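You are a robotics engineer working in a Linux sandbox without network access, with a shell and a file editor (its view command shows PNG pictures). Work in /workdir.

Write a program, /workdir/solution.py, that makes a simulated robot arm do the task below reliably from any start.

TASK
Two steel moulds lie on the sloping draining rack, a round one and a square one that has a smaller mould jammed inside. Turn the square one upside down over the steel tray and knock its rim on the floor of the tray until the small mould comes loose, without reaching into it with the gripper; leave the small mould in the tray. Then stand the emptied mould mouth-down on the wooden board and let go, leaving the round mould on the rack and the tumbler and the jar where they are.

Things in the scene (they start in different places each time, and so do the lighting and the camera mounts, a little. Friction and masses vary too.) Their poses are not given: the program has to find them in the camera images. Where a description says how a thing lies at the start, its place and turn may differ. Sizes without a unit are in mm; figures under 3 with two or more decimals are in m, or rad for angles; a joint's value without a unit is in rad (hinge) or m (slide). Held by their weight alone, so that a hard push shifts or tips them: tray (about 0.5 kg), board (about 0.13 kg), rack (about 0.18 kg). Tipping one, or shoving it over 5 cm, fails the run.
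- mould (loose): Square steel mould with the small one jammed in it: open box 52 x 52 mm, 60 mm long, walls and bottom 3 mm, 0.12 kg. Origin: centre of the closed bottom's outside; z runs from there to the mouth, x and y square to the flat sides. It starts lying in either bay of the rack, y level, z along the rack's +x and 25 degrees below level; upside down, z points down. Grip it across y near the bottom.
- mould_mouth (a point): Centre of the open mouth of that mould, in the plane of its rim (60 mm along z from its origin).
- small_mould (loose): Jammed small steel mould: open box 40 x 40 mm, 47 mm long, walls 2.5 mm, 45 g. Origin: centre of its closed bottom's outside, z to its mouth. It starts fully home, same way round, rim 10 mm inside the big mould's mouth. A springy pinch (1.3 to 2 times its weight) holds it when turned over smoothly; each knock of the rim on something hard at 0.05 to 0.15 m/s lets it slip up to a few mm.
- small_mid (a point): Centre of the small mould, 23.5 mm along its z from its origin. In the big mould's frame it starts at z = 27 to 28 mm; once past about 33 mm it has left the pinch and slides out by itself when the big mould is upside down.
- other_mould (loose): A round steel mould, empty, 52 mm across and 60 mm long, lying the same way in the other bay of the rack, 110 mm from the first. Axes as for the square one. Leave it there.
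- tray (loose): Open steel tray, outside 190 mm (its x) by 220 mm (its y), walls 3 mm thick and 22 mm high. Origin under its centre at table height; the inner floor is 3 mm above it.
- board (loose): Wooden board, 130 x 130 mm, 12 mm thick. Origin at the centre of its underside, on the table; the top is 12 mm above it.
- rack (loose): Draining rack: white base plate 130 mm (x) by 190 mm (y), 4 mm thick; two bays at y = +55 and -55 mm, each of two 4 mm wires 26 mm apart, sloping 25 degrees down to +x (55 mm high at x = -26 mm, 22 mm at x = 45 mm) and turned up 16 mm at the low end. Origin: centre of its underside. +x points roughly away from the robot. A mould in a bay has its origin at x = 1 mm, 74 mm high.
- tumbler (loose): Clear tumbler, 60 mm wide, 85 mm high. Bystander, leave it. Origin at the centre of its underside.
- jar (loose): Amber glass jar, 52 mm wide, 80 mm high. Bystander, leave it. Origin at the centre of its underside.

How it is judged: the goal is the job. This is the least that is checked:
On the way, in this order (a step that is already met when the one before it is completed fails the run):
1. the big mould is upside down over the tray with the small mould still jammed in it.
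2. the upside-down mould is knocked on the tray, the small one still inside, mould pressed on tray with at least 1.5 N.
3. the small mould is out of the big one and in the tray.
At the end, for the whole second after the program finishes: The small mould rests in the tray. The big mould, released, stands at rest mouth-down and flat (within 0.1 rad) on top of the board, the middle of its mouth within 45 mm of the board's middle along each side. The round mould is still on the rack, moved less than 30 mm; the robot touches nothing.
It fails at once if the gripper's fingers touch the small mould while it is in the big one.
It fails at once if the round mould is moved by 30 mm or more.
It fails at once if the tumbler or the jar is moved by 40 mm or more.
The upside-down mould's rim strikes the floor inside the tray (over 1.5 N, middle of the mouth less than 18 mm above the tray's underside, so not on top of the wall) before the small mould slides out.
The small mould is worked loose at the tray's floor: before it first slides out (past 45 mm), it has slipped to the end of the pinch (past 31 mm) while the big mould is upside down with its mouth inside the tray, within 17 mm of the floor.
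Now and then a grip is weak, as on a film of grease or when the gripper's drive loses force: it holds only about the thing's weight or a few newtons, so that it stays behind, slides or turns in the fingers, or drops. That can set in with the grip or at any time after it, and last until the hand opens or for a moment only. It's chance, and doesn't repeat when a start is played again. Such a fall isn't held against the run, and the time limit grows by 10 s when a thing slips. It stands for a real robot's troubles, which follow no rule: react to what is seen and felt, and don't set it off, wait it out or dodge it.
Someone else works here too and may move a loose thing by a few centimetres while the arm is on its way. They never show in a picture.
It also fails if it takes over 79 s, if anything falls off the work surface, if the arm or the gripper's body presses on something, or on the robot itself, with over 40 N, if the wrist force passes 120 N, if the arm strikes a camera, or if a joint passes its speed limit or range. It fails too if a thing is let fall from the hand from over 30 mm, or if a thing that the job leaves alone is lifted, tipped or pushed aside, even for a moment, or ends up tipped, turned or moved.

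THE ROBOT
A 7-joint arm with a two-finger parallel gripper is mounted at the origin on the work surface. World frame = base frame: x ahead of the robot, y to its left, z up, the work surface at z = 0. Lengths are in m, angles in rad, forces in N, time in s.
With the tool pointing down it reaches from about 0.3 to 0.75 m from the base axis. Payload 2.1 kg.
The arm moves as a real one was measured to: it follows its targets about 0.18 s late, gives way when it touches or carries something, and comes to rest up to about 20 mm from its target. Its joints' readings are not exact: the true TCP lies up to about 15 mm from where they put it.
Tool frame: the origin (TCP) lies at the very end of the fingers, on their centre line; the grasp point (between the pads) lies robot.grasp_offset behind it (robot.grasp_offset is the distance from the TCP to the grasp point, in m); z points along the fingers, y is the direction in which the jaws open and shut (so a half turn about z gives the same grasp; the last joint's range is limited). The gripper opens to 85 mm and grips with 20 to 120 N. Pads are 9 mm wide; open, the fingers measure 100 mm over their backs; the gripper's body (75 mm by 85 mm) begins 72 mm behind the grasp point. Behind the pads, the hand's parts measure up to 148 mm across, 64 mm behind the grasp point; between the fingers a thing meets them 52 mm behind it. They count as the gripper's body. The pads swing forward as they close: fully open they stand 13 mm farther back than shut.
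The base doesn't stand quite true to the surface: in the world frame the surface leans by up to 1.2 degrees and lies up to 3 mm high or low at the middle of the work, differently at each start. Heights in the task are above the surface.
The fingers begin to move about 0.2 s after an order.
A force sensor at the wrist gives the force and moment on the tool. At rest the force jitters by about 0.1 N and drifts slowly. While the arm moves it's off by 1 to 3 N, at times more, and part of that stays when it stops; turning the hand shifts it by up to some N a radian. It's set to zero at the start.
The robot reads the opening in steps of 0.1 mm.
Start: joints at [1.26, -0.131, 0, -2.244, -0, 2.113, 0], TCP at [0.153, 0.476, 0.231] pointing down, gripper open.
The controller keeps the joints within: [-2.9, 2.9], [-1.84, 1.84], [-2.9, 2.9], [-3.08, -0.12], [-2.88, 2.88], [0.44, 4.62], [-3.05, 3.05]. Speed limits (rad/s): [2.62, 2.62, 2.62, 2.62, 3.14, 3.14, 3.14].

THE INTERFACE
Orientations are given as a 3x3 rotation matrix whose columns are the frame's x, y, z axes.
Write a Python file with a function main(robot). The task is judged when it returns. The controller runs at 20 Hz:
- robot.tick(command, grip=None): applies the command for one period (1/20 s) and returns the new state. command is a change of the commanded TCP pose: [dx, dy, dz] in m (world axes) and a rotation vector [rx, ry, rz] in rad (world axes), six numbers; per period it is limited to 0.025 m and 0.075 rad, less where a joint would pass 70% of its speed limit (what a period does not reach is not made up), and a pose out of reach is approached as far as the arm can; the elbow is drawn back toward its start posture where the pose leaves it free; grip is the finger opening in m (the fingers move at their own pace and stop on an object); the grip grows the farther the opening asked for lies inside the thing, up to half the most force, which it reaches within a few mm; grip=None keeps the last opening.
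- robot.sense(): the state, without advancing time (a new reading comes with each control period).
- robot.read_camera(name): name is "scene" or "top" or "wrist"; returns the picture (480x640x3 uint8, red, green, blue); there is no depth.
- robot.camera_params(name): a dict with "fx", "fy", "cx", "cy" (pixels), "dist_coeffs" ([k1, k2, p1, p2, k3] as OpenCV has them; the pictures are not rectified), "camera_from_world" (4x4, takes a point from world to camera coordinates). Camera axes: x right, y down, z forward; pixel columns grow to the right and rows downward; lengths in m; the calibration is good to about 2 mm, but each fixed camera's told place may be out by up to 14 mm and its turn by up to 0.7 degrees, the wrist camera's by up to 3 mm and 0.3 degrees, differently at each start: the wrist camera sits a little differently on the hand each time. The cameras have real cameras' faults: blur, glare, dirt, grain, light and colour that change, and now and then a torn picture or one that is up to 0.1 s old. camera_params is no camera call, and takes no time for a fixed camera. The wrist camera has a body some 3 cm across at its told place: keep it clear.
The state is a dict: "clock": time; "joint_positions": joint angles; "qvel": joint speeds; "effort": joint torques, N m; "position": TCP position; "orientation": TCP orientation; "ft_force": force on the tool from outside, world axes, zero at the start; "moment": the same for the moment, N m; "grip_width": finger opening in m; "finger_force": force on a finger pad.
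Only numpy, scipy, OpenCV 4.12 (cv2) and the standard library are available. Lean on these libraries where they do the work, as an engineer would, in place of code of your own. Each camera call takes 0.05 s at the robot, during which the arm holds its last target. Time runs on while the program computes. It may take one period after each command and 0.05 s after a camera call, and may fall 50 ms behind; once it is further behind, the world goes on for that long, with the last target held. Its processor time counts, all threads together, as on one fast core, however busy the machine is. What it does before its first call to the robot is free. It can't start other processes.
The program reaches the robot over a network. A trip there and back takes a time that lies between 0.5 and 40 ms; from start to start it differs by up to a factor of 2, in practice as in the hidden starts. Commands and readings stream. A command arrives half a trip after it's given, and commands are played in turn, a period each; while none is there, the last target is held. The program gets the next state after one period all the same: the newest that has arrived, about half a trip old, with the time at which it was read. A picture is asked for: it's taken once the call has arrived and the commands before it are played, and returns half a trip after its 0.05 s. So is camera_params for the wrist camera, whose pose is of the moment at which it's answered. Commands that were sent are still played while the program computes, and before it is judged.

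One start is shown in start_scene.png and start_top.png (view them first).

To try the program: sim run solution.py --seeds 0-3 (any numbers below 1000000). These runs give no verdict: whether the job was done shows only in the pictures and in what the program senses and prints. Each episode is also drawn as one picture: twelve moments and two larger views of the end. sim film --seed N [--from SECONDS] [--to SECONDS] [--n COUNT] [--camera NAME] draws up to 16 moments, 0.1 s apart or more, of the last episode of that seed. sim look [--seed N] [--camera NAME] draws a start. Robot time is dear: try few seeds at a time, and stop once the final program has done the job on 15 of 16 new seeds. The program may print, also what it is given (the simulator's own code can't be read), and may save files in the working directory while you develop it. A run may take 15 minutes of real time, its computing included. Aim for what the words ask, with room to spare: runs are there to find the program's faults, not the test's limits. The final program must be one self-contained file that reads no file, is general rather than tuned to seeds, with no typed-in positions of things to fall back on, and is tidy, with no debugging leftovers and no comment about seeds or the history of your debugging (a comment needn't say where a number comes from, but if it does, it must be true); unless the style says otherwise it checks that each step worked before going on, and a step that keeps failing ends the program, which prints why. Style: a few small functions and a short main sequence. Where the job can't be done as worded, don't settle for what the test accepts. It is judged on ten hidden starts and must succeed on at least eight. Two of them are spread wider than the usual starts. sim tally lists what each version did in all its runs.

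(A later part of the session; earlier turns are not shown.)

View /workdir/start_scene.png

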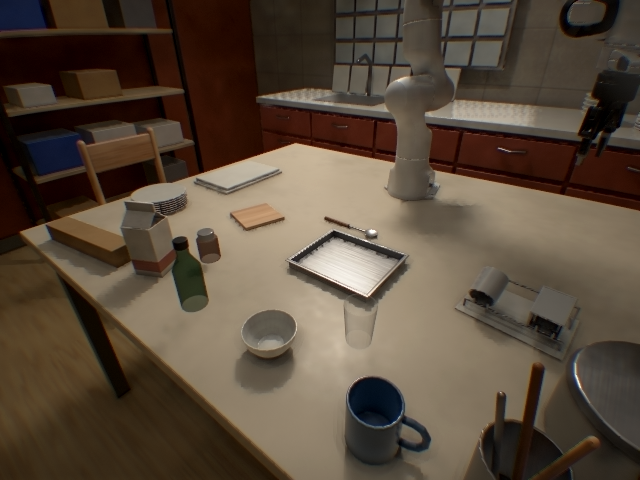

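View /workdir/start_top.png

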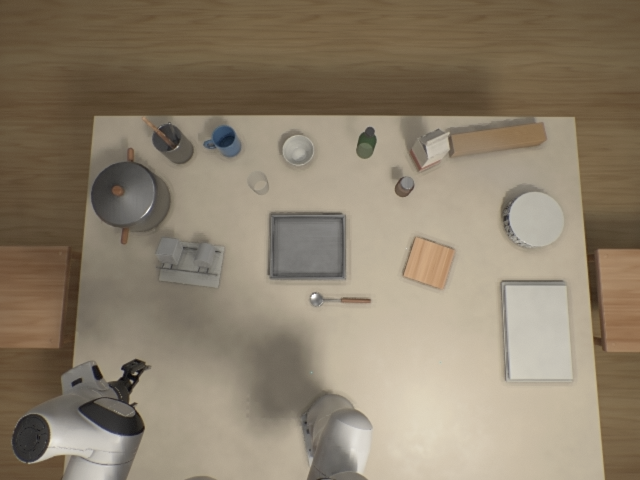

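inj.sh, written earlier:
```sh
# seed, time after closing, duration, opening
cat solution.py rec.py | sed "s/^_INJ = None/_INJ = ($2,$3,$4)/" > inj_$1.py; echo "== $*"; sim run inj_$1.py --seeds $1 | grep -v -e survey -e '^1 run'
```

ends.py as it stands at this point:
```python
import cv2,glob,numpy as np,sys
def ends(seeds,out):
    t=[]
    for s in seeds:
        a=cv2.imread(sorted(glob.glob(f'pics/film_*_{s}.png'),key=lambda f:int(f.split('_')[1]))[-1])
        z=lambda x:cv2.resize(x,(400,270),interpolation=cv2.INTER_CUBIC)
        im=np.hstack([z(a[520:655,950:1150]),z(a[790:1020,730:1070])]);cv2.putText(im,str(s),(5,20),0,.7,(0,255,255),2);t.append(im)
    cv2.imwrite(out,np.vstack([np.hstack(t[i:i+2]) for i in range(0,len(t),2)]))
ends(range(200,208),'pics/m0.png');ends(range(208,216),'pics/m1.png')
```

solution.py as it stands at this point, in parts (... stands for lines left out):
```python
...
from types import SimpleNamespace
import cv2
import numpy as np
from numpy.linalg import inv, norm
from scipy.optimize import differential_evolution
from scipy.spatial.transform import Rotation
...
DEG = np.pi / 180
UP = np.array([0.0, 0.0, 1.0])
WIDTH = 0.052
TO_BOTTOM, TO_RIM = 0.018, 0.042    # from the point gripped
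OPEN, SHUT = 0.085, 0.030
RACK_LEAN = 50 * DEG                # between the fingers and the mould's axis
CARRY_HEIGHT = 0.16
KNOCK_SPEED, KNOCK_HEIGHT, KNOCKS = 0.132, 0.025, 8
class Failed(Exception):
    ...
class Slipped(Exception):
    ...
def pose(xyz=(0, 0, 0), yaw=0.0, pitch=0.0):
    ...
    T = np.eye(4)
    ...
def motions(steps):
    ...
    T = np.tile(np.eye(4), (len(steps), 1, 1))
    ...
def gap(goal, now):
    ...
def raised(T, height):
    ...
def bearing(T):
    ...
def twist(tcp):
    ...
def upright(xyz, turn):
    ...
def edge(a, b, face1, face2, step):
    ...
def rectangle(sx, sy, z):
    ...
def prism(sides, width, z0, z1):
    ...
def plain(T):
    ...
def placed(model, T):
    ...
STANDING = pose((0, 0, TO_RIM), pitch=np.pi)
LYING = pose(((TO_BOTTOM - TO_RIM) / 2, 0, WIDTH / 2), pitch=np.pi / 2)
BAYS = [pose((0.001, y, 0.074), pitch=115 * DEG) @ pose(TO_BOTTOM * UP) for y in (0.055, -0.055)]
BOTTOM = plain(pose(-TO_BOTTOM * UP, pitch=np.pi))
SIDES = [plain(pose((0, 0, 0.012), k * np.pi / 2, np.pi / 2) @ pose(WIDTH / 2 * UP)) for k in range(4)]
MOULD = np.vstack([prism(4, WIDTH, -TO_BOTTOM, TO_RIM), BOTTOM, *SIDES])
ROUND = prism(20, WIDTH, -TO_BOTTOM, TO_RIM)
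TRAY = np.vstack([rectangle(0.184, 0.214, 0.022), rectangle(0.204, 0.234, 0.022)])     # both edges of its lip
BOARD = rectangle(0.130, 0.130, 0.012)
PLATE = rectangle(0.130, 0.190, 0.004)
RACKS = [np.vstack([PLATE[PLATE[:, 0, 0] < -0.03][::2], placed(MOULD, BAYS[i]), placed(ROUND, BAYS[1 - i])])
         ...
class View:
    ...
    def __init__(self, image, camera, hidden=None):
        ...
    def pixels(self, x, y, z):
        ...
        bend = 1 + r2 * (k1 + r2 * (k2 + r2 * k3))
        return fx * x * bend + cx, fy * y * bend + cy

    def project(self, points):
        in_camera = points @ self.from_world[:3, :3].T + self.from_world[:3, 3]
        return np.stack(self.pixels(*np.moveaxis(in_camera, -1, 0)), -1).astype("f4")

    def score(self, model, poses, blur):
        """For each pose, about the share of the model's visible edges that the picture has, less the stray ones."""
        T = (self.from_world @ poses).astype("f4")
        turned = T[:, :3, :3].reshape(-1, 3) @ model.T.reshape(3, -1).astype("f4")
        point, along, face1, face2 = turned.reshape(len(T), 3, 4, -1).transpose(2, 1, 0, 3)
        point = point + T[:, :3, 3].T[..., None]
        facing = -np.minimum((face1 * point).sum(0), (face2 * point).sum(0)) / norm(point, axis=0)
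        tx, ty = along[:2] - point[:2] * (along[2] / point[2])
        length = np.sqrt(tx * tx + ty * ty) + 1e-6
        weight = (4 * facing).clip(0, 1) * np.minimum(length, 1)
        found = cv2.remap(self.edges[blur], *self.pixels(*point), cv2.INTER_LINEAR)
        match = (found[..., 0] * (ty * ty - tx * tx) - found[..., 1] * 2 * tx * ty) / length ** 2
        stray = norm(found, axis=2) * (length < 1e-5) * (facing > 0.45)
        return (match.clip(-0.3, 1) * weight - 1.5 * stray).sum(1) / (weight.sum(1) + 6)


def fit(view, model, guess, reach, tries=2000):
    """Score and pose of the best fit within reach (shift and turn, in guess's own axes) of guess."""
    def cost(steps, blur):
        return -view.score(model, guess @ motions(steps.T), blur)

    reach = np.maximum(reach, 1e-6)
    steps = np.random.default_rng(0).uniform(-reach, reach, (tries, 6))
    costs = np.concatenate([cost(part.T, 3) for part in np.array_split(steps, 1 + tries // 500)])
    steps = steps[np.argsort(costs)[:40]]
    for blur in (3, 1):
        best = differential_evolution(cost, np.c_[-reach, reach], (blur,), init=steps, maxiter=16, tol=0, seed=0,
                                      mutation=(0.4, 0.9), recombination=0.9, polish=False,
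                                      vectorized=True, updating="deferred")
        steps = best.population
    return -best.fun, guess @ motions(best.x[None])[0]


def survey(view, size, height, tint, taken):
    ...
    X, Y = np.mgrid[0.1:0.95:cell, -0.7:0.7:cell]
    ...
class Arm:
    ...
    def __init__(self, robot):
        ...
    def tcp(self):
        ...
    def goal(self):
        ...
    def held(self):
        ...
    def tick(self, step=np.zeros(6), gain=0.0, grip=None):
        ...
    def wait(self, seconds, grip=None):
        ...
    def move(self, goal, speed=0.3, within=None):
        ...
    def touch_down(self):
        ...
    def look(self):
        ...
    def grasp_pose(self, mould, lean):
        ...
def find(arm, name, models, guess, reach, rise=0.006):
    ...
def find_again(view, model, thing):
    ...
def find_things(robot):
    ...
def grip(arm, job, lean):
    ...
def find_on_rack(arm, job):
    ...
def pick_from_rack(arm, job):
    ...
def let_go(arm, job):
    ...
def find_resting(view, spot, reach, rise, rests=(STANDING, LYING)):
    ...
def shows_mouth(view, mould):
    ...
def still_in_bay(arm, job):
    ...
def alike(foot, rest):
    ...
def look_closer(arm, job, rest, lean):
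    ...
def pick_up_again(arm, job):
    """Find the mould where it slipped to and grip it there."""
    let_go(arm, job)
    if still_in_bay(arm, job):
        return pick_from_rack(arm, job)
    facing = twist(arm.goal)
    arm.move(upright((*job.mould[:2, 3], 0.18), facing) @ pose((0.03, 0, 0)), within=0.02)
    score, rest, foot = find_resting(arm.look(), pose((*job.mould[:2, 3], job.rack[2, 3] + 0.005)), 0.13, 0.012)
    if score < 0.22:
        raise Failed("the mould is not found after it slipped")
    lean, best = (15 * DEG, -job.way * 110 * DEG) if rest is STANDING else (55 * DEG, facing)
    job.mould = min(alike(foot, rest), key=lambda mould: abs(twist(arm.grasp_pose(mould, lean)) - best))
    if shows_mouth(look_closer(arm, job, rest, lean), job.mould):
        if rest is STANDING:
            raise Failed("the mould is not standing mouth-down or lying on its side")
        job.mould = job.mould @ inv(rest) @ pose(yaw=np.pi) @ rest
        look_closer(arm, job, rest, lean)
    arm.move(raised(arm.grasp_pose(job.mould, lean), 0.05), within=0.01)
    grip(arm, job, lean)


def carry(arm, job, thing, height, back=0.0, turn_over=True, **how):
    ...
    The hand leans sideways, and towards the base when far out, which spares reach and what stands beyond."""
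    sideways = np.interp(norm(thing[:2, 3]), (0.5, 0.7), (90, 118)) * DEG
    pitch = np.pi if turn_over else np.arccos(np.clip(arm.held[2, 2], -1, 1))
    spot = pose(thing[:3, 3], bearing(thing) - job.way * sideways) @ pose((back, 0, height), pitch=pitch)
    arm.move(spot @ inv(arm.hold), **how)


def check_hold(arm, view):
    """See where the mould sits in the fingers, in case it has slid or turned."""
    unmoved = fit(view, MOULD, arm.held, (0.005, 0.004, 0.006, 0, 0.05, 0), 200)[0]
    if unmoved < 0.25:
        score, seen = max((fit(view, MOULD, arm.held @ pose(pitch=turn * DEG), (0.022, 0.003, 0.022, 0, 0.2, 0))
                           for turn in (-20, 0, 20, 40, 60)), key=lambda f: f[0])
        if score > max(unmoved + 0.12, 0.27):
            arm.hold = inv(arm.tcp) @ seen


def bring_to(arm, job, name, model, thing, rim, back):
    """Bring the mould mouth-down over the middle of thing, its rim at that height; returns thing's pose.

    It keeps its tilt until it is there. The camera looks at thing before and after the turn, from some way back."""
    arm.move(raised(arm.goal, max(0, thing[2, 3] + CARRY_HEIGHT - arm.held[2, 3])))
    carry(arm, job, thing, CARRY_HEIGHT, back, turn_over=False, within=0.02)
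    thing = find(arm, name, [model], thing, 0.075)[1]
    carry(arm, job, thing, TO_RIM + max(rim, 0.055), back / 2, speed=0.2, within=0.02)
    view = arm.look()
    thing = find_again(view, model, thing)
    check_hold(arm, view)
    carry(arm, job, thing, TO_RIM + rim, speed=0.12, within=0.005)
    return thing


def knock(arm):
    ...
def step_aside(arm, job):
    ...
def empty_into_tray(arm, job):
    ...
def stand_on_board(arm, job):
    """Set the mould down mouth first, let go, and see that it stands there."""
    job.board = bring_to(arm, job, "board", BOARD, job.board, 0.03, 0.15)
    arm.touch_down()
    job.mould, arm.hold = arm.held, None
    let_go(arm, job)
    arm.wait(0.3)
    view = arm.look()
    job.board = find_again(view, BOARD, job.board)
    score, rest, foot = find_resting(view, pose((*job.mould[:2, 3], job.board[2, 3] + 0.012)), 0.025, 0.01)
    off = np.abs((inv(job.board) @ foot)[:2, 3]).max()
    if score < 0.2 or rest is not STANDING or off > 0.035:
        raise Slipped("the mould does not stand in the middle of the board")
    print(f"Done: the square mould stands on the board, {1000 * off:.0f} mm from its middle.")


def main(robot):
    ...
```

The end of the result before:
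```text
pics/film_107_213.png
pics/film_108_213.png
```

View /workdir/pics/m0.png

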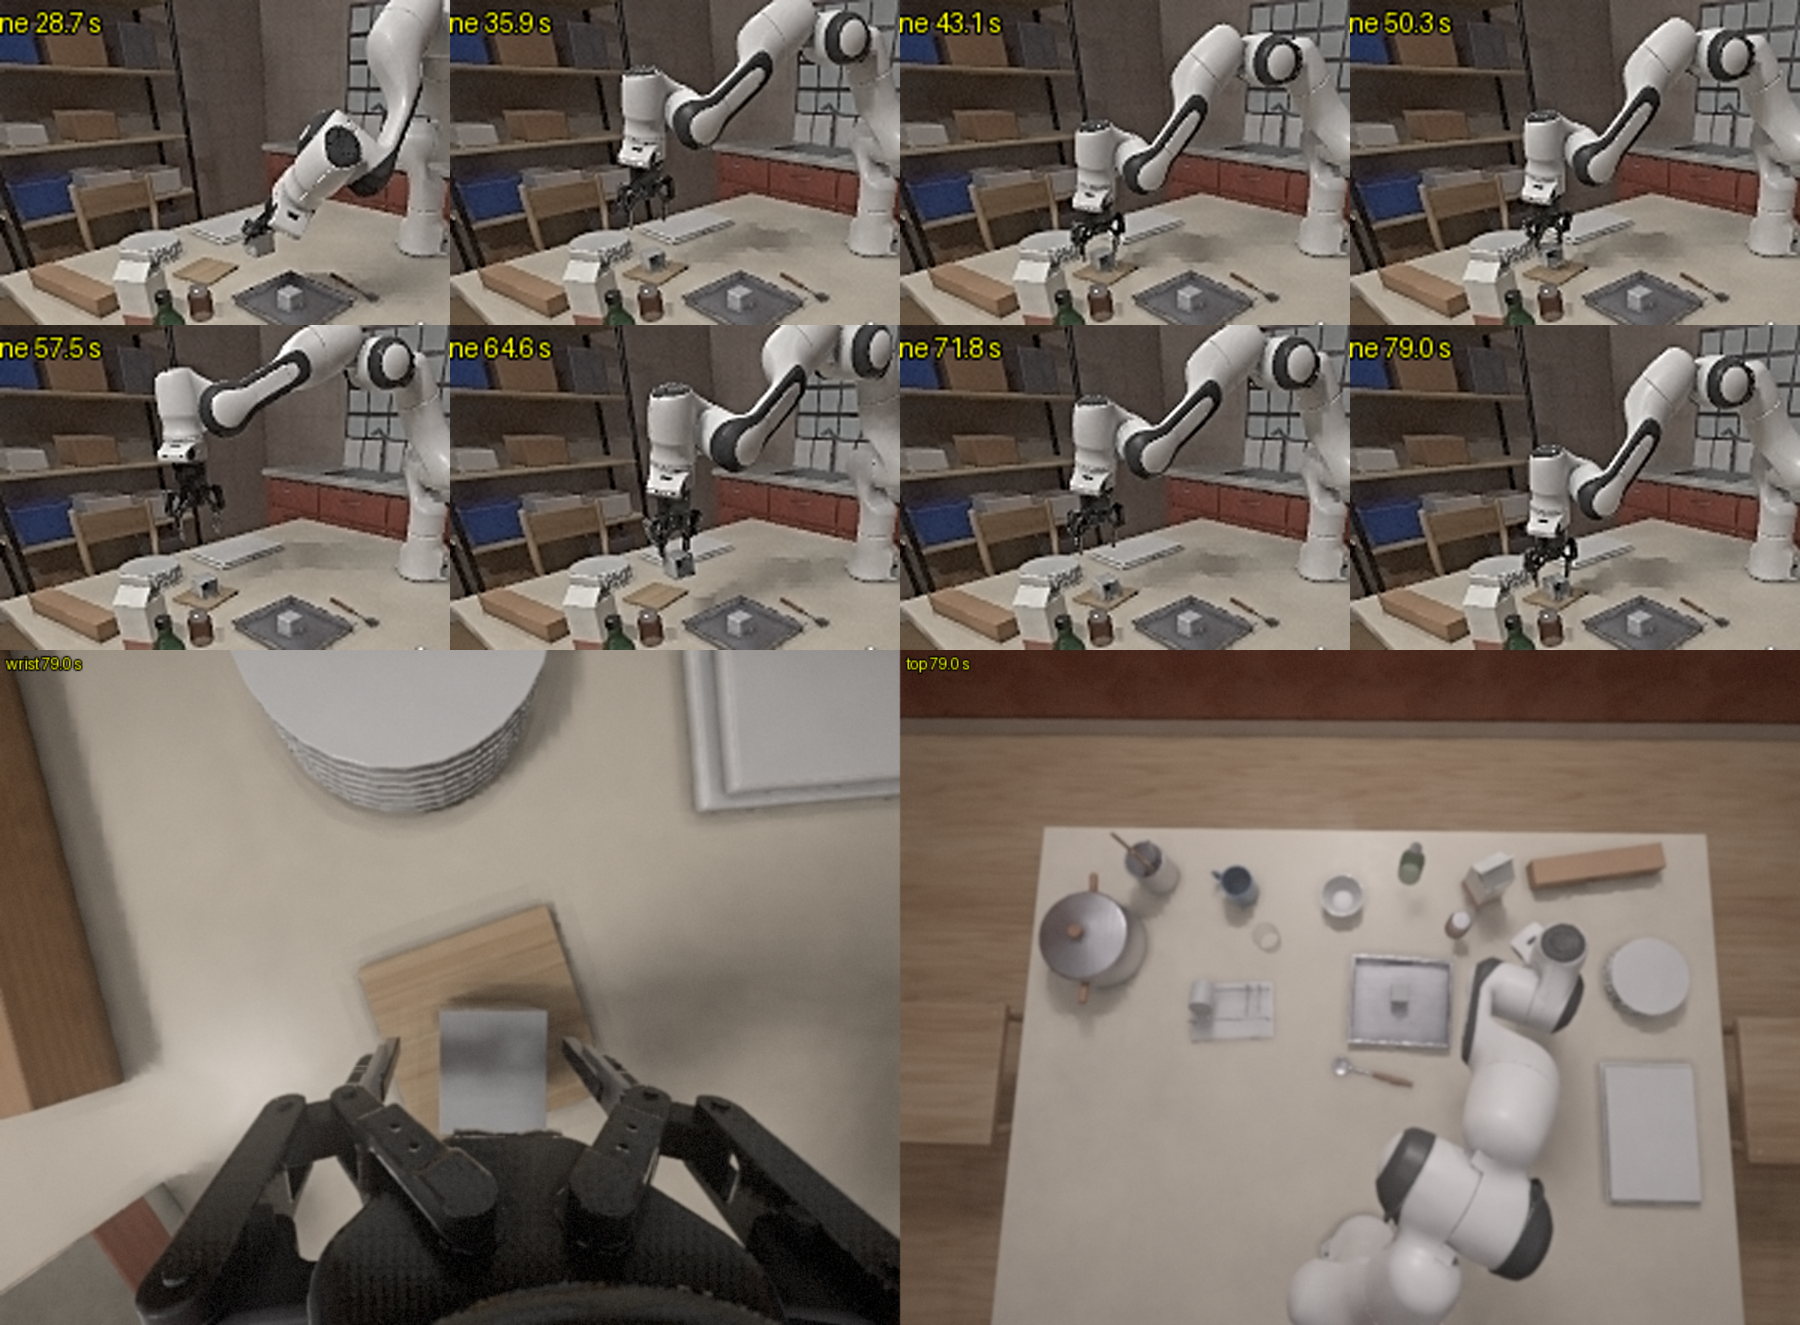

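```bash
cd /workdir; cat > t12.py <<'E'
exec(open('t8.py').read().split('for f in')[0])
import solution,sys
def best(v,g): return max((fit(v,MOULD,g@pose(pitch=t*DEG),(0.022,0.003,0.022,0,0.2,0)) for t in(-20,0,20,40,60)),key=lambda f:f[0])
src=open('solution.py').read()
for K in (6,25):
  ns={};exec(src.replace("(weight.sum(1) + 6)","(weight.sum(1) + %d)"%K),ns);View.score=ns['View'].score
  R=[]
  for f in sorted(glob.glob('old/r_22[45]*')+glob.glob('data/r_*')):
    D=pickle.load(open(f,'rb'))
    for idx,model,g,reach,r in D['fits']:
        if tuple(reach)==(0.005, 0.004, 0.006, 0, 0.05, 0):
            v=A(D['views'][idx]).look()
            u=fit(v,MOULD,g,reach,200)[0];w=best(v,g)
            g2=g@pose((.004,0,-.006),pitch=-25*DEG);u2=fit(v,MOULD,g2,reach,200)[0];w2=best(v,g2)
            R.append((u,w[0]/u,np.degrees(norm(gap(w[1],g)[3:])),u2,w2[0],w2[0]/u2,np.degrees(norm(gap(w2[1],g)[3:]))))
  R=np.array(R);print(K,len(R),'false ratio max',np.sort(R[:,1])[-4:],'wrong best',(R[:,2]>12).sum(),'| turned: ratio pct',np.percentile(R[:,5],[10,50,90]),'score',np.percentile(R[:,4],[10,50]),'wrong',(R[:,6]>12).sum(),'fires>2',(R[:,5]>2).sum(),'of these wrong',((R[:,5]>2)&(R[:,6]>12)).sum())
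E
OMP_NUM_THREADS=1 python3 t12.py; cat > t13.py <<'E'
exec(open('t8.py').read().split('for f in')[0])
for f in sorted(glob.glob('old/r_22[45]*')+glob.glob('data/r_*')):
    D=pickle.load(open(f,'rb'))
    for idx,model,g,reach,r in D['fits']:
        if abs(reach[5]-np.pi/4)<.01 and reach[0]>.1:
            v=A(D['views'][idx]).look();o=[]
            for dz,rz in((0,.012),(.007,.018)):
                o.append([(round(x[0],2),round(x[2][2,3]-g[2,3]+.005,3)) for x in(find_resting(v,raised(g,dz),.13,rz,[rest]) for rest in(STANDING,LYING))])
            print(f[-10:],*o)
E
OMP_NUM_THREADS=1 python3 t13.py
```

```text
6 34 false ratio max [1.43 1.5  1.55 1.65] wrong best 10 | turned: ratio pct [1.75 2.22 3.03] score [0.28 0.37] wrong 11 fires>2 26 of these wrong 10
25 34 false ratio max [1.26 1.33 1.5  1.64] wrong best 7 | turned: ratio pct [1.7  2.13 2.87] score [0.18 0.24] wrong 5 fires>2 21 of these wrong 2
264437.pkl [(0.48, -0.002), (0.7, 0.001)] [(0.54, 0.03), (0.7, 0.001)]
297423.pkl [(0.66, -0.0), (0.55, 0.006)] [(0.66, 0.001), (0.5, 0.006)]
312673.pkl [(0.27, 0.008), (0.35, 0.012)] [(0.32, 0.017), (0.36, 0.003)]
348510.pkl [(0.4, 0.003), (0.54, 0.012)] [(0.4, 0.003), (0.53, 0.012)]
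820261.pkl [(0.3, 0.017), (0.24, 0.001)] [(0.31, 0.028), (0.27, 0.011)]
841424.pkl [(0.22, 0.012), (0.32, 0.003)] [(0.24, 0.008), (0.3, 0.022)]
880460.pkl [(0.47, -0.007), (0.62, -0.001)] [(0.47, -0.006), (0.62, -0.002)]
089533.pkl [(0.56, 0.004), (0.44, 0.013)] [(0.56, 0.004), (0.45, 0.014)]
111045.pkl [(0.35, -0.007), (0.52, -0.0)] [(0.33, -0.004), (0.52, -0.0)]
```

```bash
cd /workdir; python3 - <<'E'
s=open('solution_dbg.py').read()
def rep(a,b):
    global s
    assert a in s,a
    s=s.replace(a,b)
rep('''    def score(self, model, poses, blur):
        """For each pose, about the share of the model's visible edges that the picture has, less the stray ones."""''','''    def score(self, model, poses, blur, doubt):
        """For each pose, about the share of the model's visible edges that the picture has, less the stray ones.

        doubt counts as that many unmatched samples, which favours poses that explain more edges."""''')
rep("(weight.sum(1) + 6)","(weight.sum(1) + doubt)")
rep("def fit(view, model, guess, reach, tries=2000):","def fit(view, model, guess, reach, tries=2000, doubt=6):")
rep("motions(steps.T), blur)","motions(steps.T), blur, doubt)")
i=s.index("def check_hold");j=s.index("def bring_to")
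s=s[:i]+'''def check_hold(arm, view):
    """See where the mould sits in the fingers; it counts as slid or turned only on clear evidence."""
    unmoved = fit(view, MOULD, arm.held, (0.005, 0.004, 0.006, 0, 0.05, 0), 200, doubt=25)[0]
    score, seen = max((fit(view, MOULD, arm.held @ pose(pitch=turn * DEG), (0.022, 0.003, 0.022, 0, 0.2, 0), doubt=25)
                       for turn in (-20, 0, 20, 40, 60)), key=lambda f: f[0])
    print('hold',round(unmoved,2),round(score,2),gap(seen,arm.held),arm.state['clock']) #DBG
    if score > max(2.2 * unmoved, 0.18):
        print("The mould has shifted in the fingers.")
        arm.hold = inv(arm.tcp) @ seen


'''+s[j:]
rep('''    facing = twist(arm.goal)
    arm.move(upright((*job.mould[:2, 3], 0.18), facing) @ pose((0.03, 0, 0)), within=0.02)
    score, rest, foot = find_resting(arm.look(), pose((*job.mould[:2, 3], job.rack[2, 3] + 0.005)), 0.13, 0.012)
''','''    facing, foot = twist(arm.goal), job.mould
    for height, reach in ((0.18, 0.13), (0.15, 0.025)):
        arm.move(upright((*foot[:2, 3], height), facing) @ pose((0.04, 0, 0)), within=0.02)
        score, rest, foot = find_resting(arm.look(), pose((*foot[:2, 3], job.rack[2, 3] + 0.012)), reach, 0.018)
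''')
rep("job.board[2, 3] + 0.012)), 0.025, 0.01)","job.board[2, 3] + 0.015)), 0.025, 0.012)")
open('solution_dbg.py','w').write(s)
E
grep -v '#DBG' solution_dbg.py > solution.py; awk 'length>120' solution.py; sed -i 's/^cat solution.py/cat solution_dbg.py/' inj.sh;  mv data/r_* old
cat solution_dbg.py rec.py > dev.py
(bash inj.sh 213 24.3 .45 .056 >o1 & bash inj.sh 19 6.0 .45 .056 >o2 & sim run dev.py --seeds 2 >o3 ; wait); cat o1 o2 o3
```

```text
== 213 24.3 .45 .056
seed 213: ran (46.73 s, 2.26 s of it while the program computed)
  peaks (forces smoothed over 0.04 s; joint_speed as a share of its limit): {'wrist_N': 21.33, 'joint_speed': 0.65}
  printed:
    rack [0.15, 0.44] [ 0.017 -0.003  0.005 -0.018] 2.8
    rack [0.21, 0.43] [-0.     0.002 -0.003 -0.001] 4.45
    grip 0.050806000000000004 62.36258972010546 [ 0.626  0.344 -0.155 -2.254 -0.172  2.828  0.572] 7.7833
    tray [0.61] [ 0.015 -0.012  0.    -0.034] 11.6333
      again 0.31 0.31 [ 0.004  0.006 -0.001]
    hold 0.17 0.21 [ 0.002 -0.007  0.012 -0.886 -0.008  0.016] 13.7583
    touch -0.0048 [ 0.435  0.57  -0.264 -2.043 -0.921  2.158 -0.688] 16.4
    touch 0.0414 [ 0.5    0.52  -0.306 -1.991 -0.835  2.075 -0.808] 27.55
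    The small mould is out: it is felt 44 mm above the table.
    board [0.51] [ 0.024 -0.015 -0.002 -0.014] 29.5
      again 0.47 0.47 [-0.002  0.003  0.003]
    hold 0.16 0.22 [ 0.002 -0.009  0.002 -0.672  0.086 -0.007] 30.8583
    At 32 s the mould left the fingers.
    resting [(0.4, array([ 0.61 , -0.413,  0.028])), (0.41, array([ 0.559, -0.43 ,  0.032]))]
    resting [(0.36, array([ 0.556, -0.434,  0.019])), (0.4, array([ 0.56 , -0.434,  0.029]))]
    resting [(0.36, array([ 0.541, -0.442,  0.019]))]
    inner edges 0.18781015
    Stopped: the arm does not reach its goal.
    data/r_226490237.pkl
seed 213 drawn, picture: /workdir/pics/film_110_213.png
== 19 6.0 .45 .056
seed 19: ran (36.17 s, 1.76 s of it while the program computed)
  peaks (forces smoothed over 0.04 s; joint_speed as a share of its limit): {'wrist_N': 9.05, 'joint_speed': 0.6}
  printed:
    rack [0.23, 0.35] [ 0.    -0.008  0.003 -0.005] 2.5083
    rack [0.16, 0.38] [-0.005  0.     0.003  0.015] 4.0583
    grip 0.050806000000000004 62.372969490937 [ 0.687  0.114 -0.1   -2.576 -0.432  2.912  0.82 ] 7.3833
    tray [0.57] [ 0.005 -0.02   0.001 -0.003] 11.4333
    At 14 s the mould left the fingers.
    resting [(0.61, array([ 0.578, -0.046,  0.021])), (0.53, array([ 0.581, -0.046,  0.029]))]
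    resting [(0.62, array([ 0.577, -0.046,  0.02 ])), (0.49, array([ 0.58 , -0.045,  0.025]))]
    resting [(0.65, array([ 0.576, -0.043,  0.015]))]
    inner edges 4.210788e-05
    grip 0.049875 63.600430318638246 [ 0.156  0.394 -0.155 -2.108 -0.328  2.464 -1.267] 22.4167
    touch 0.0537 [ 0.108  0.352 -0.128 -2.028 -0.305  2.336 -1.349] 25.4667
    The small mould is out: it is felt 57 mm above the table.
    board [0.71] [ 0.009 -0.023  0.     0.04 ] 27.1667
      again 0.6 0.6 [-0.004 -0.002  0.   ]
    hold 0.2 0.19 [ 0.003  0.005  0.002  0.309 -0.014  0.001] 28.5333
    touch 0.0057 [-0.34   0.655 -0.151 -1.677 -0.214  2.418 -1.834] 32.4
      again 0.67 0.67 [-0.001 -0.002 -0.   ]
    resting [(0.65, array([ 0.618, -0.358,  0.029])), (0.45, array([ 0.617, -0.362,  0.031]))]
    final [0.002 0.004 0.025]
    Done: the square mould stands on the board, 4 mm from its middle.
    data/r_226470997.pkl
seed 19 drawn, picture: /workdir/pics/film_111_19.png
seed 2: ran (37.21 s, 1.7 s of it while the program computed)
  peaks (forces smoothed over 0.04 s; joint_speed as a share of its limit): {'wrist_N': 22.41, 'joint_speed': 0.61}; upsets: ['tray was moved 19 mm at 11.0 s']
  printed:
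    survey [0.994 0.986 0.916] [array([0.552, 0.344]), array([0.532, 0.096]), array([ 0.392, -0.216])]
    rack [0.41, 0.19] [-0.002 -0.012 -0.003  0.026] 3.9417
    rack [0.37, 0.11] [-0.     0.002  0.004 -0.008] 5.2833
    grip 0.050806000000000004 61.99083047336899 [-0.328  0.061 -0.107 -2.696 -0.276  3.011  0.431] 8.6083
    tray [0.53] [ 0.024 -0.014  0.006  0.007] 11.7583
      again 0.35 0.35 [-0.01  -0.005 -0.004]
    hold 0.25 0.3 [-0.001  0.001  0.009 -0.006  0.     0.   ] 13.8833
    touch -0.0028 [-0.456  0.569  0.286 -2.057  0.884  2.161  0.689] 16.4917
    touch 0.043 [-0.499  0.52   0.305 -2.     0.818  2.066  0.793] 27.6417
    The small mould is out: it is felt 46 mm above the table.
    board [0.47] [-0.001 -0.01   0.001 -0.018] 29.4417
      again 0.51 0.51 [-0.001  0.003  0.003]
    hold 0.27 0.36 [-0.002 -0.001  0.009 -0.007 -0.001  0.   ] 30.6
    touch -0.0024 [-0.104  0.671  0.429 -1.911  0.924  2.33   0.886] 33.5583
      again 0.44 0.44 [-0.001 -0.002  0.002]
    resting [(0.62, array([0.549, 0.332, 0.015])), (0.47, array([0.549, 0.334, 0.026]))]
    final [ 0.001 -0.003  0.012]
    Done: the square mould stands on the board, 3 mm from its middle.
    data/r_226476262.pkl
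seed 2 drawn, picture: /workdir/pics/film_109_2.png
1 run
```

```bash
cd /workdir; sim run solution.py --seeds 300-315 | grep -v drawn; sed -i 's/range(200,208)/range(300,308)/;s/range(208,216)/range(308,316)/' ends.py; python3 ends.py
```

View /workdir/pics/m0.png

View /workdir/pics/m1.png

View /workdir/pics/film_110_213.png

```text
seed 300: ran (40.8 s, 1.68 s of it while the program computed)
  peaks (forces smoothed over 0.04 s; joint_speed as a share of its limit): {'wrist_N': 21.54, 'joint_speed': 0.58}; upsets: ['tray was moved 15 mm at 11.6 s']
  printed:
    The small mould is out: it is felt 52 mm above the table.
    Done: the square mould stands on the board, 7 mm from its middle.
seed 301: ran (39.59 s, 1.57 s of it while the program computed)
  peaks (forces smoothed over 0.04 s; joint_speed as a share of its limit): {'wrist_N': 22.22, 'joint_speed': 0.57}; upsets: ['tray was moved 23 mm at 11.8 s']
  printed:
    The small mould is out: it is felt 53 mm above the table.
    Done: the square mould stands on the board, 5 mm from its middle.
seed 302: ran (37.6 s, 1.65 s of it while the program computed)
  peaks (forces smoothed over 0.04 s; joint_speed as a share of its limit): {'wrist_N': 21.5, 'joint_speed': 0.54}; upsets: ['tray was moved 35 mm at 9.7 s']
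  printed:
    The small mould is out: it is felt 47 mm above the table.
    Done: the square mould stands on the board, 9 mm from its middle.
seed 303: ran (39.13 s, 1.86 s of it while the program computed)
  peaks (forces smoothed over 0.04 s; joint_speed as a share of its limit): {'wrist_N': 21.66, 'joint_speed': 0.5}
  printed:
    The small mould is out: it is felt 55 mm above the table.
    Done: the square mould stands on the board, 1 mm from its middle.
seed 304: ran (37.93 s, 1.62 s of it while the program computed)
  peaks (forces smoothed over 0.04 s; joint_speed as a share of its limit): {'wrist_N': 23.28, 'joint_speed': 0.56}
  printed:
    The small mould is out: it is felt 53 mm above the table.
    Done: the square mould stands on the board, 4 mm from its middle.
seed 305: ran (38.08 s, 1.58 s of it while the program computed)
  peaks (forces smoothed over 0.04 s; joint_speed as a share of its limit): {'wrist_N': 23.39, 'joint_speed': 0.63}; upsets: ['tray was moved 32 mm at 2.4 s']
  printed:
    The small mould is out: it is felt 47 mm above the table.
    Done: the square mould stands on the board, 6 mm from its middle.
seed 306: ran (39.87 s, 2.02 s of it while the program computed)
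  peaks (forces smoothed over 0.04 s; joint_speed as a share of its limit): {'wrist_N': 20.74, 'joint_speed': 0.53}; upsets: ['tray was moved 31 mm at 3.1 s']
  printed:
    The small mould is out: it is felt 49 mm above the table.
    Done: the square mould stands on the board, 5 mm from its middle.
seed 307: ran (39.35 s, 2.14 s of it while the program computed)
  peaks (forces smoothed over 0.04 s; joint_speed as a share of its limit): {'wrist_N': 18.79, 'joint_speed': 0.52}
  printed:
    The small mould is out: it is felt 52 mm above the table.
    Done: the square mould stands on the board, 6 mm from its middle.
seed 308: ran (35.83 s, 1.68 s of it while the program computed)
  peaks (forces smoothed over 0.04 s; joint_speed as a share of its limit): {'wrist_N': 20.77, 'joint_speed': 0.46}; upsets: ['tray was moved 21 mm at 9.5 s']
  printed:
    The small mould is out: it is felt 52 mm above the table.
    Done: the square mould stands on the board, 12 mm from its middle.
seed 309: ran (37.68 s, 1.63 s of it while the program computed)
  peaks (forces smoothed over 0.04 s; joint_speed as a share of its limit): {'wrist_N': 21.02, 'joint_speed': 0.59}
  printed:
    The small mould is out: it is felt 53 mm above the table.
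    Done: the square mould stands on the board, 6 mm from its middle.
seed 310: ran (36.03 s, 1.83 s of it while the program computed)
  peaks (forces smoothed over 0.04 s; joint_speed as a share of its limit): {'wrist_N': 21.06, 'joint_speed': 0.66}
  printed:
    The small mould is out: it is felt 47 mm above the table.
    Done: the square mould stands on the board, 9 mm from its middle.
seed 311: ran (38.69 s, 1.89 s of it while the program computed)
  peaks (forces smoothed over 0.04 s; joint_speed as a share of its limit): {'wrist_N': 22.29, 'joint_speed': 0.54}
  printed:
    The small mould is out: it is felt 46 mm above the table.
    Done: the square mould stands on the board, 5 mm from its middle.
seed 312: ran (41.33 s, 1.65 s of it while the program computed)
  peaks (forces smoothed over 0.04 s; joint_speed as a share of its limit): {'wrist_N': 22.64, 'joint_speed': 0.53}; upsets: ['tray was moved 31 mm at 12.5 s']
  printed:
    The small mould is out: it is felt 42 mm above the table.
    Done: the square mould stands on the board, 7 mm from its middle.
seed 313: ran (39.84 s, 1.77 s of it while the program computed)
  peaks (forces smoothed over 0.04 s; joint_speed as a share of its limit): {'wrist_N': 24.09, 'joint_speed': 0.58}; upsets: ['tray was moved 16 mm at 3.0 s']
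  printed:
    The small mould is out: it is felt 55 mm above the table.
    Done: the square mould stands on the board, 9 mm from its middle.
seed 314: ran (38.01 s, 1.61 s of it while the program computed)
  peaks (forces smoothed over 0.04 s; joint_speed as a share of its limit): {'wrist_N': 21.87, 'joint_speed': 0.6}; upsets: ['tray was moved 18 mm at 11.3 s']
  printed:
    The small mould is out: it is felt 48 mm above the table.
    Done: the square mould stands on the board, 3 mm from its middle.
seed 315: ran (37.83 s, 1.82 s of it while the program computed)
  peaks (forces smoothed over 0.04 s; joint_speed as a share of its limit): {'wrist_N': 19.24, 'joint_speed': 0.49}
  printed:
    The mould has shifted in the fingers.
    The small mould is out: it is felt 57 mm above the table.
    Done: the square mould stands on the board, 6 mm from its middle.
16 run
```

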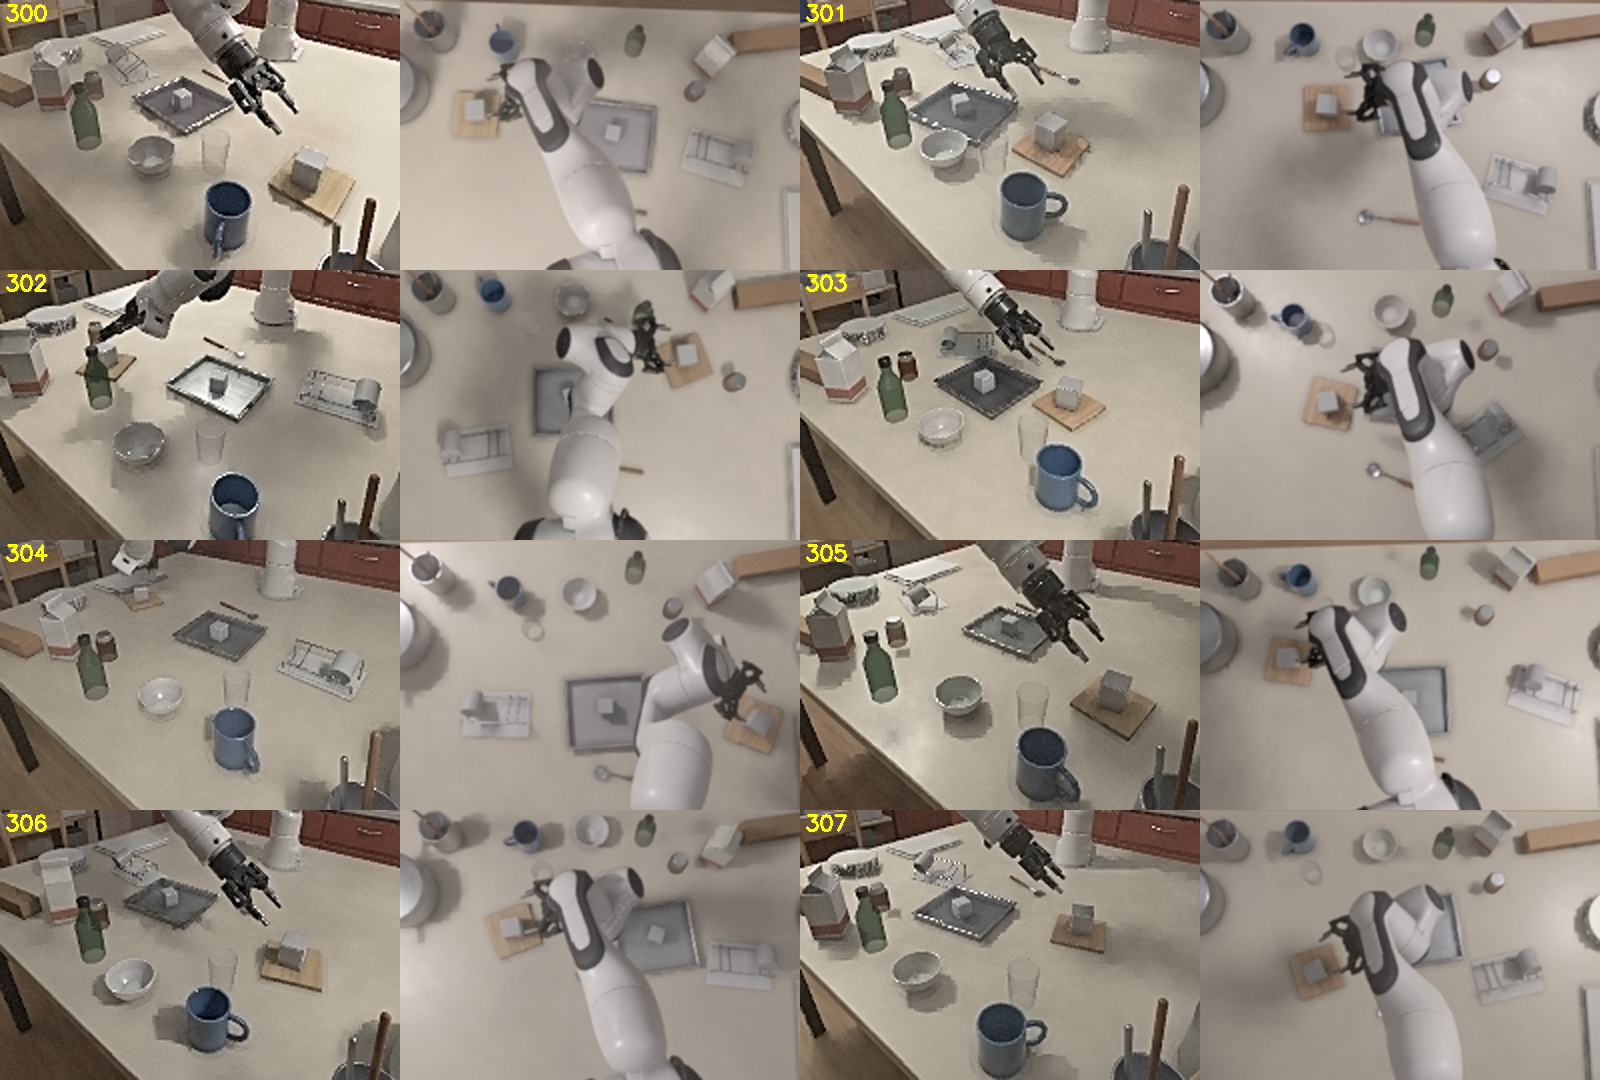

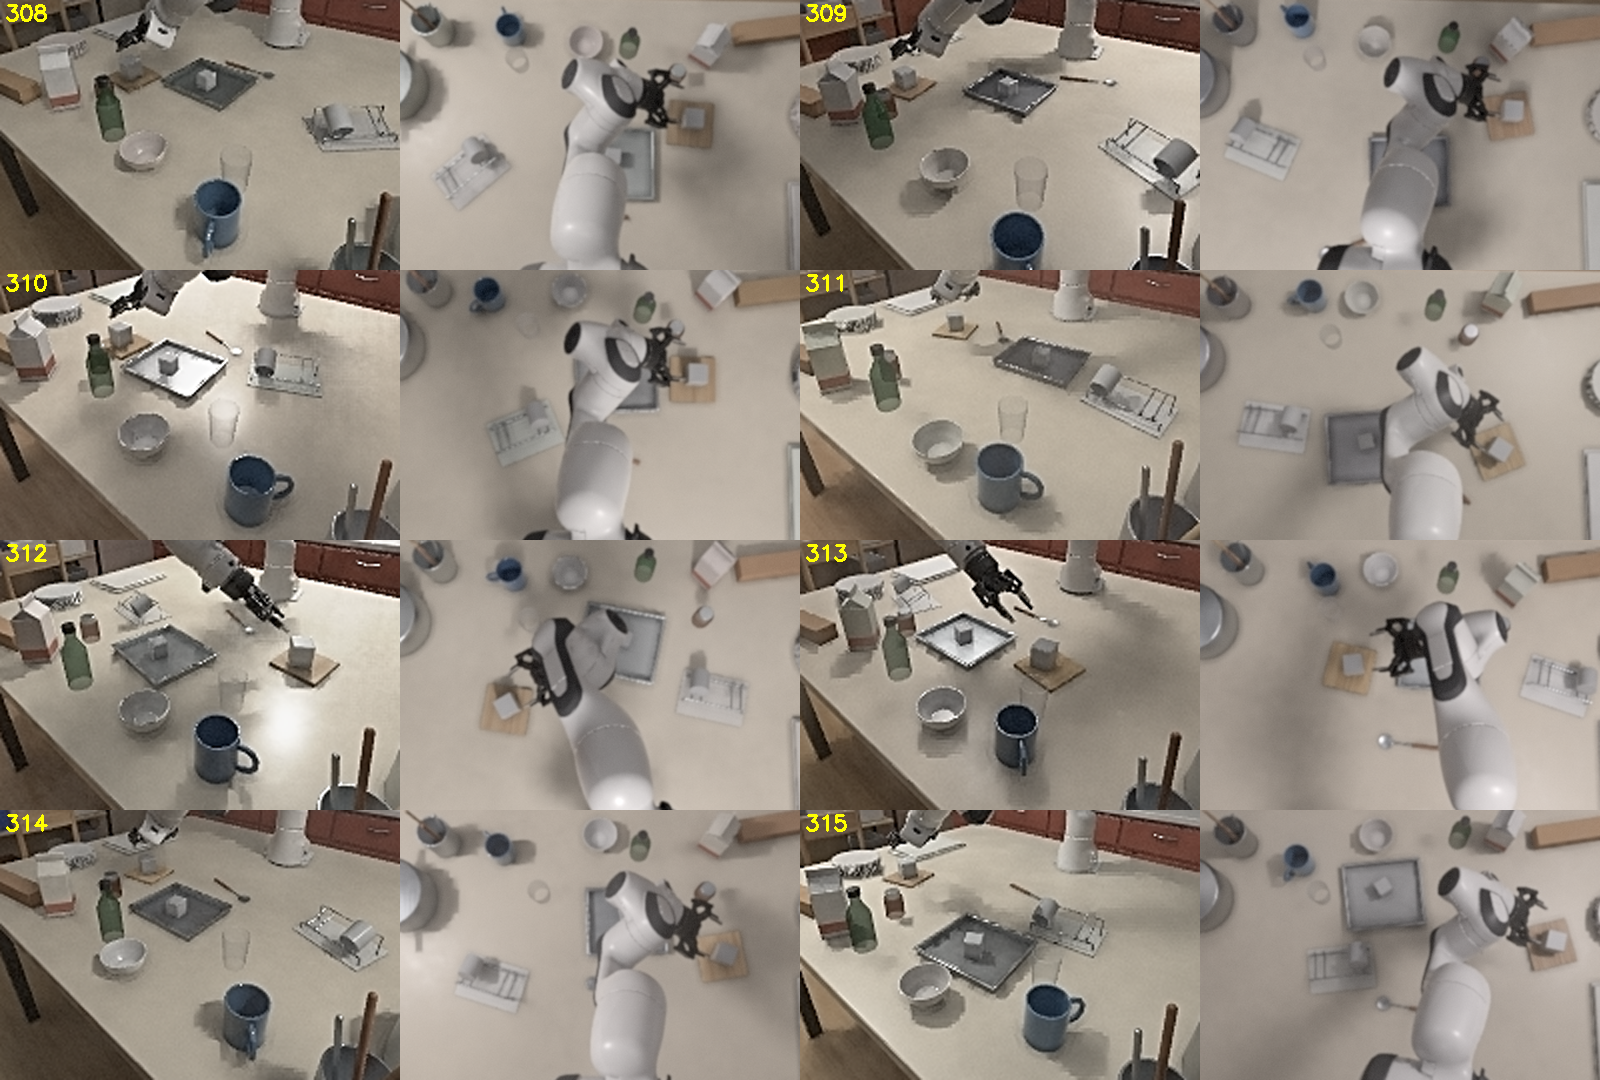

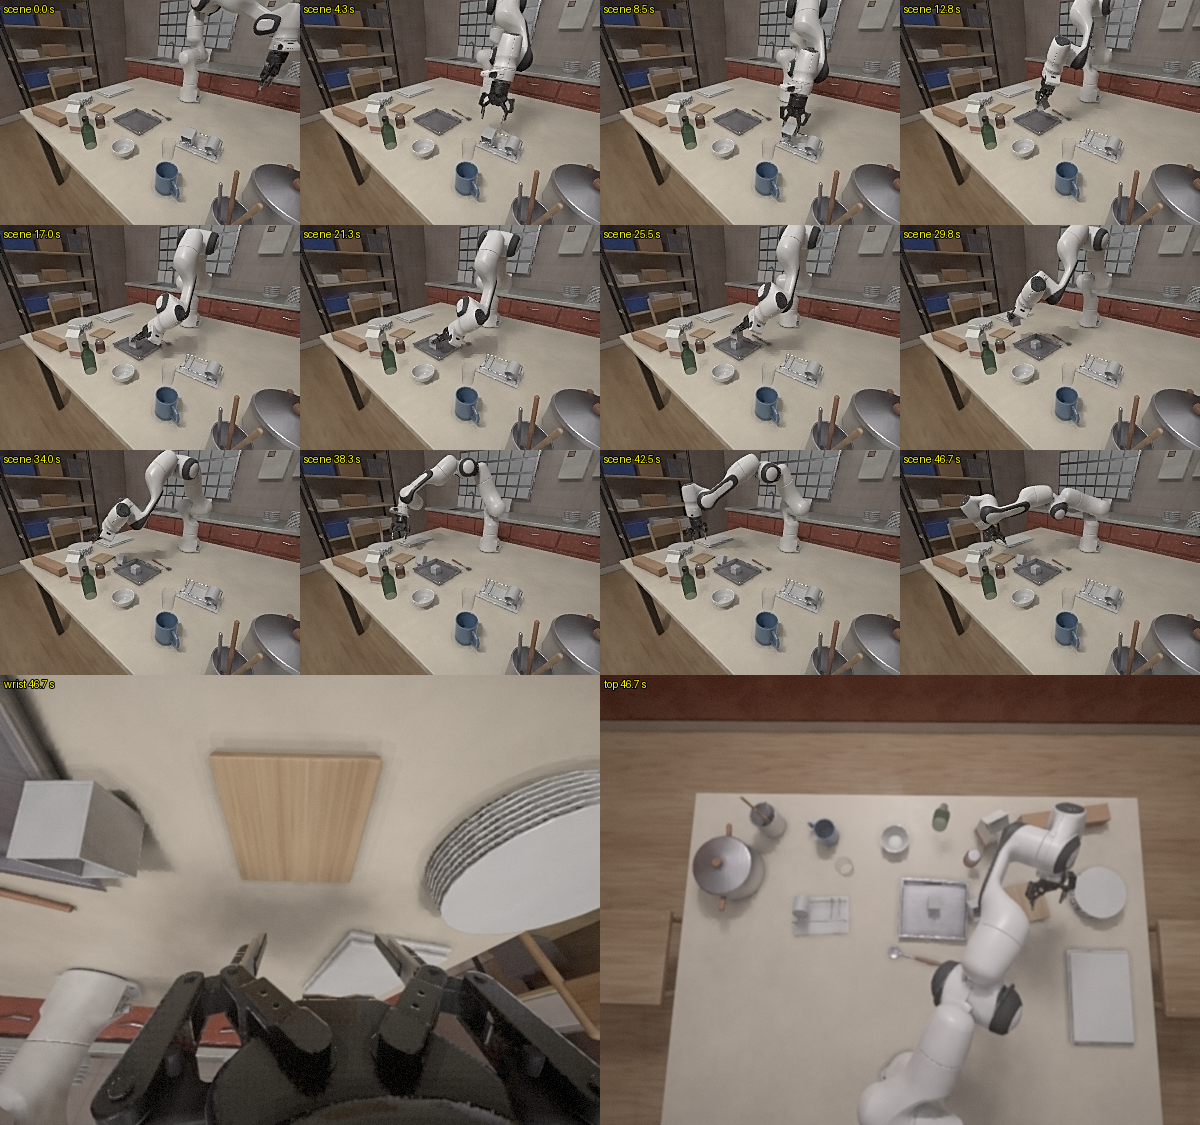

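```bash
cd /workdir; sim film --seed 315 --from 8 --to 19 --n 12 --camera wrist; sim tally | tail -40; grep -c DBG solution.py; wc -l solution.py; mkdir -p dev && mv t[0-9]*.py probe*.py inj* o[1-4] m.py kin.py vis.py ctl.py rec.py dev.py show.py ends.py solution_dbg.py data old dev/; rm -rf __pycache__; ls; ls -t pics | head -1
```

```text
picture: /workdir/pics/part_1_315.png
versions 1-13: 38 runs
version 14, inj_14.py: 1 runs, on seeds 14; peak wrist force 18 N, highest fall 70 mm, largest shift of a thing to be left alone 0 mm
version 15, inj_12.py: 1 runs, on seeds 12; peak wrist force 25 N, highest fall 1 mm, largest shift of a thing to be left alone 0 mm
version 16, inj_17.py: 1 runs, on seeds 17; peak wrist force 20 N, highest fall 1 mm, largest shift of a thing to be left alone 0 mm
version 17, inj_18.py: 1 runs, on seeds 18; peak wrist force 22 N, highest fall 21 mm, largest shift of a thing to be left alone 0 mm
version 18, inj_16.py: 1 runs, on seeds 16; peak wrist force 21 N, highest fall 90 mm, largest shift of a thing to be left alone 0 mm
version 19, probe0.py: 48 runs, on seeds 100-147; peak wrist force 0 N, highest fall 0 mm, largest shift of a thing to be left alone 0 mm
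version 20, solution.py: 16 runs, on seeds 200-215; peak wrist force 23 N, highest fall 17 mm, largest shift of a thing to be left alone 0 mm
version 21, dev.py: 1 runs, on seeds 213; peak wrist force 23 N, highest fall 1 mm, largest shift of a thing to be left alone 0 mm
version 22, inj_19.py: 1 runs, on seeds 19; peak wrist force 9 N, highest fall 40 mm, largest shift of a thing to be left alone 0 mm
version 23, dev.py: 1 runs, on seeds 2; peak wrist force 22 N, highest fall 1 mm, largest shift of a thing to be left alone 0 mm
version 24, inj_213.py: 1 runs, on seeds 213; peak wrist force 21 N, highest fall 21 mm, largest shift of a thing to be left alone 0 mm
version 25, solution.py as it stands: 16 runs, on seeds 300-315; peak wrist force 24 N, highest fall 1 mm, largest shift of a thing to be left alone 0 mm
0
559 solution.py
dev
pics
solution.py
start_scene.png
start_top.png
part_1_315.png
```

View /workdir/pics/part_1_315.png

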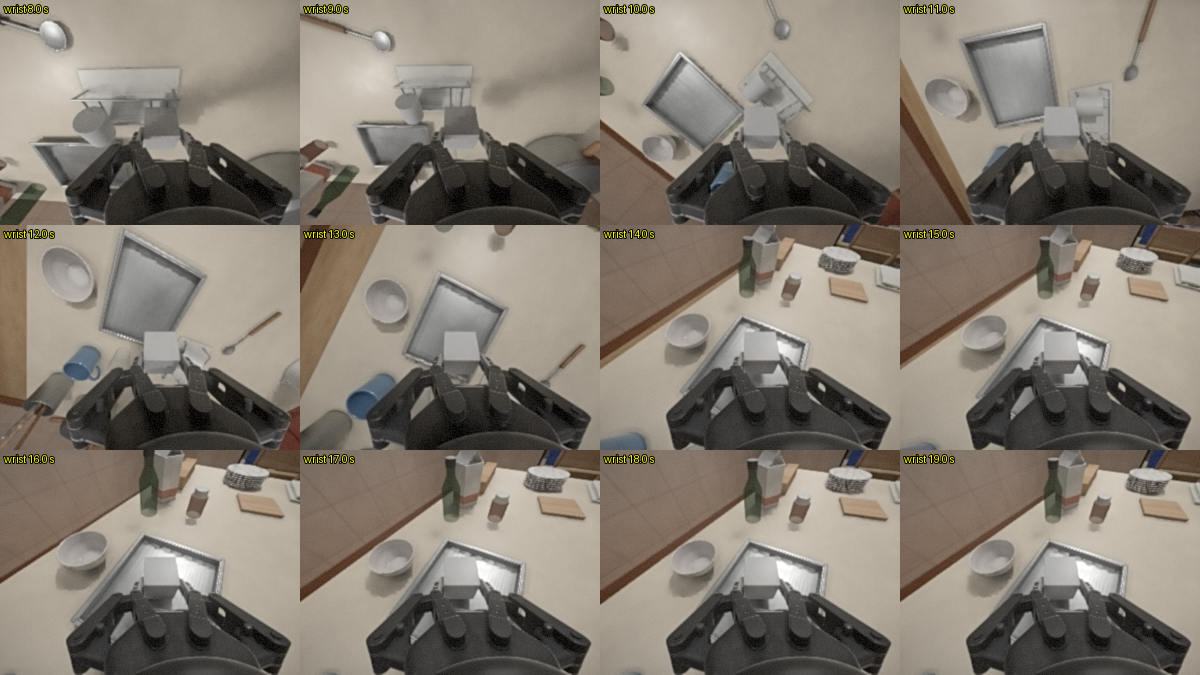

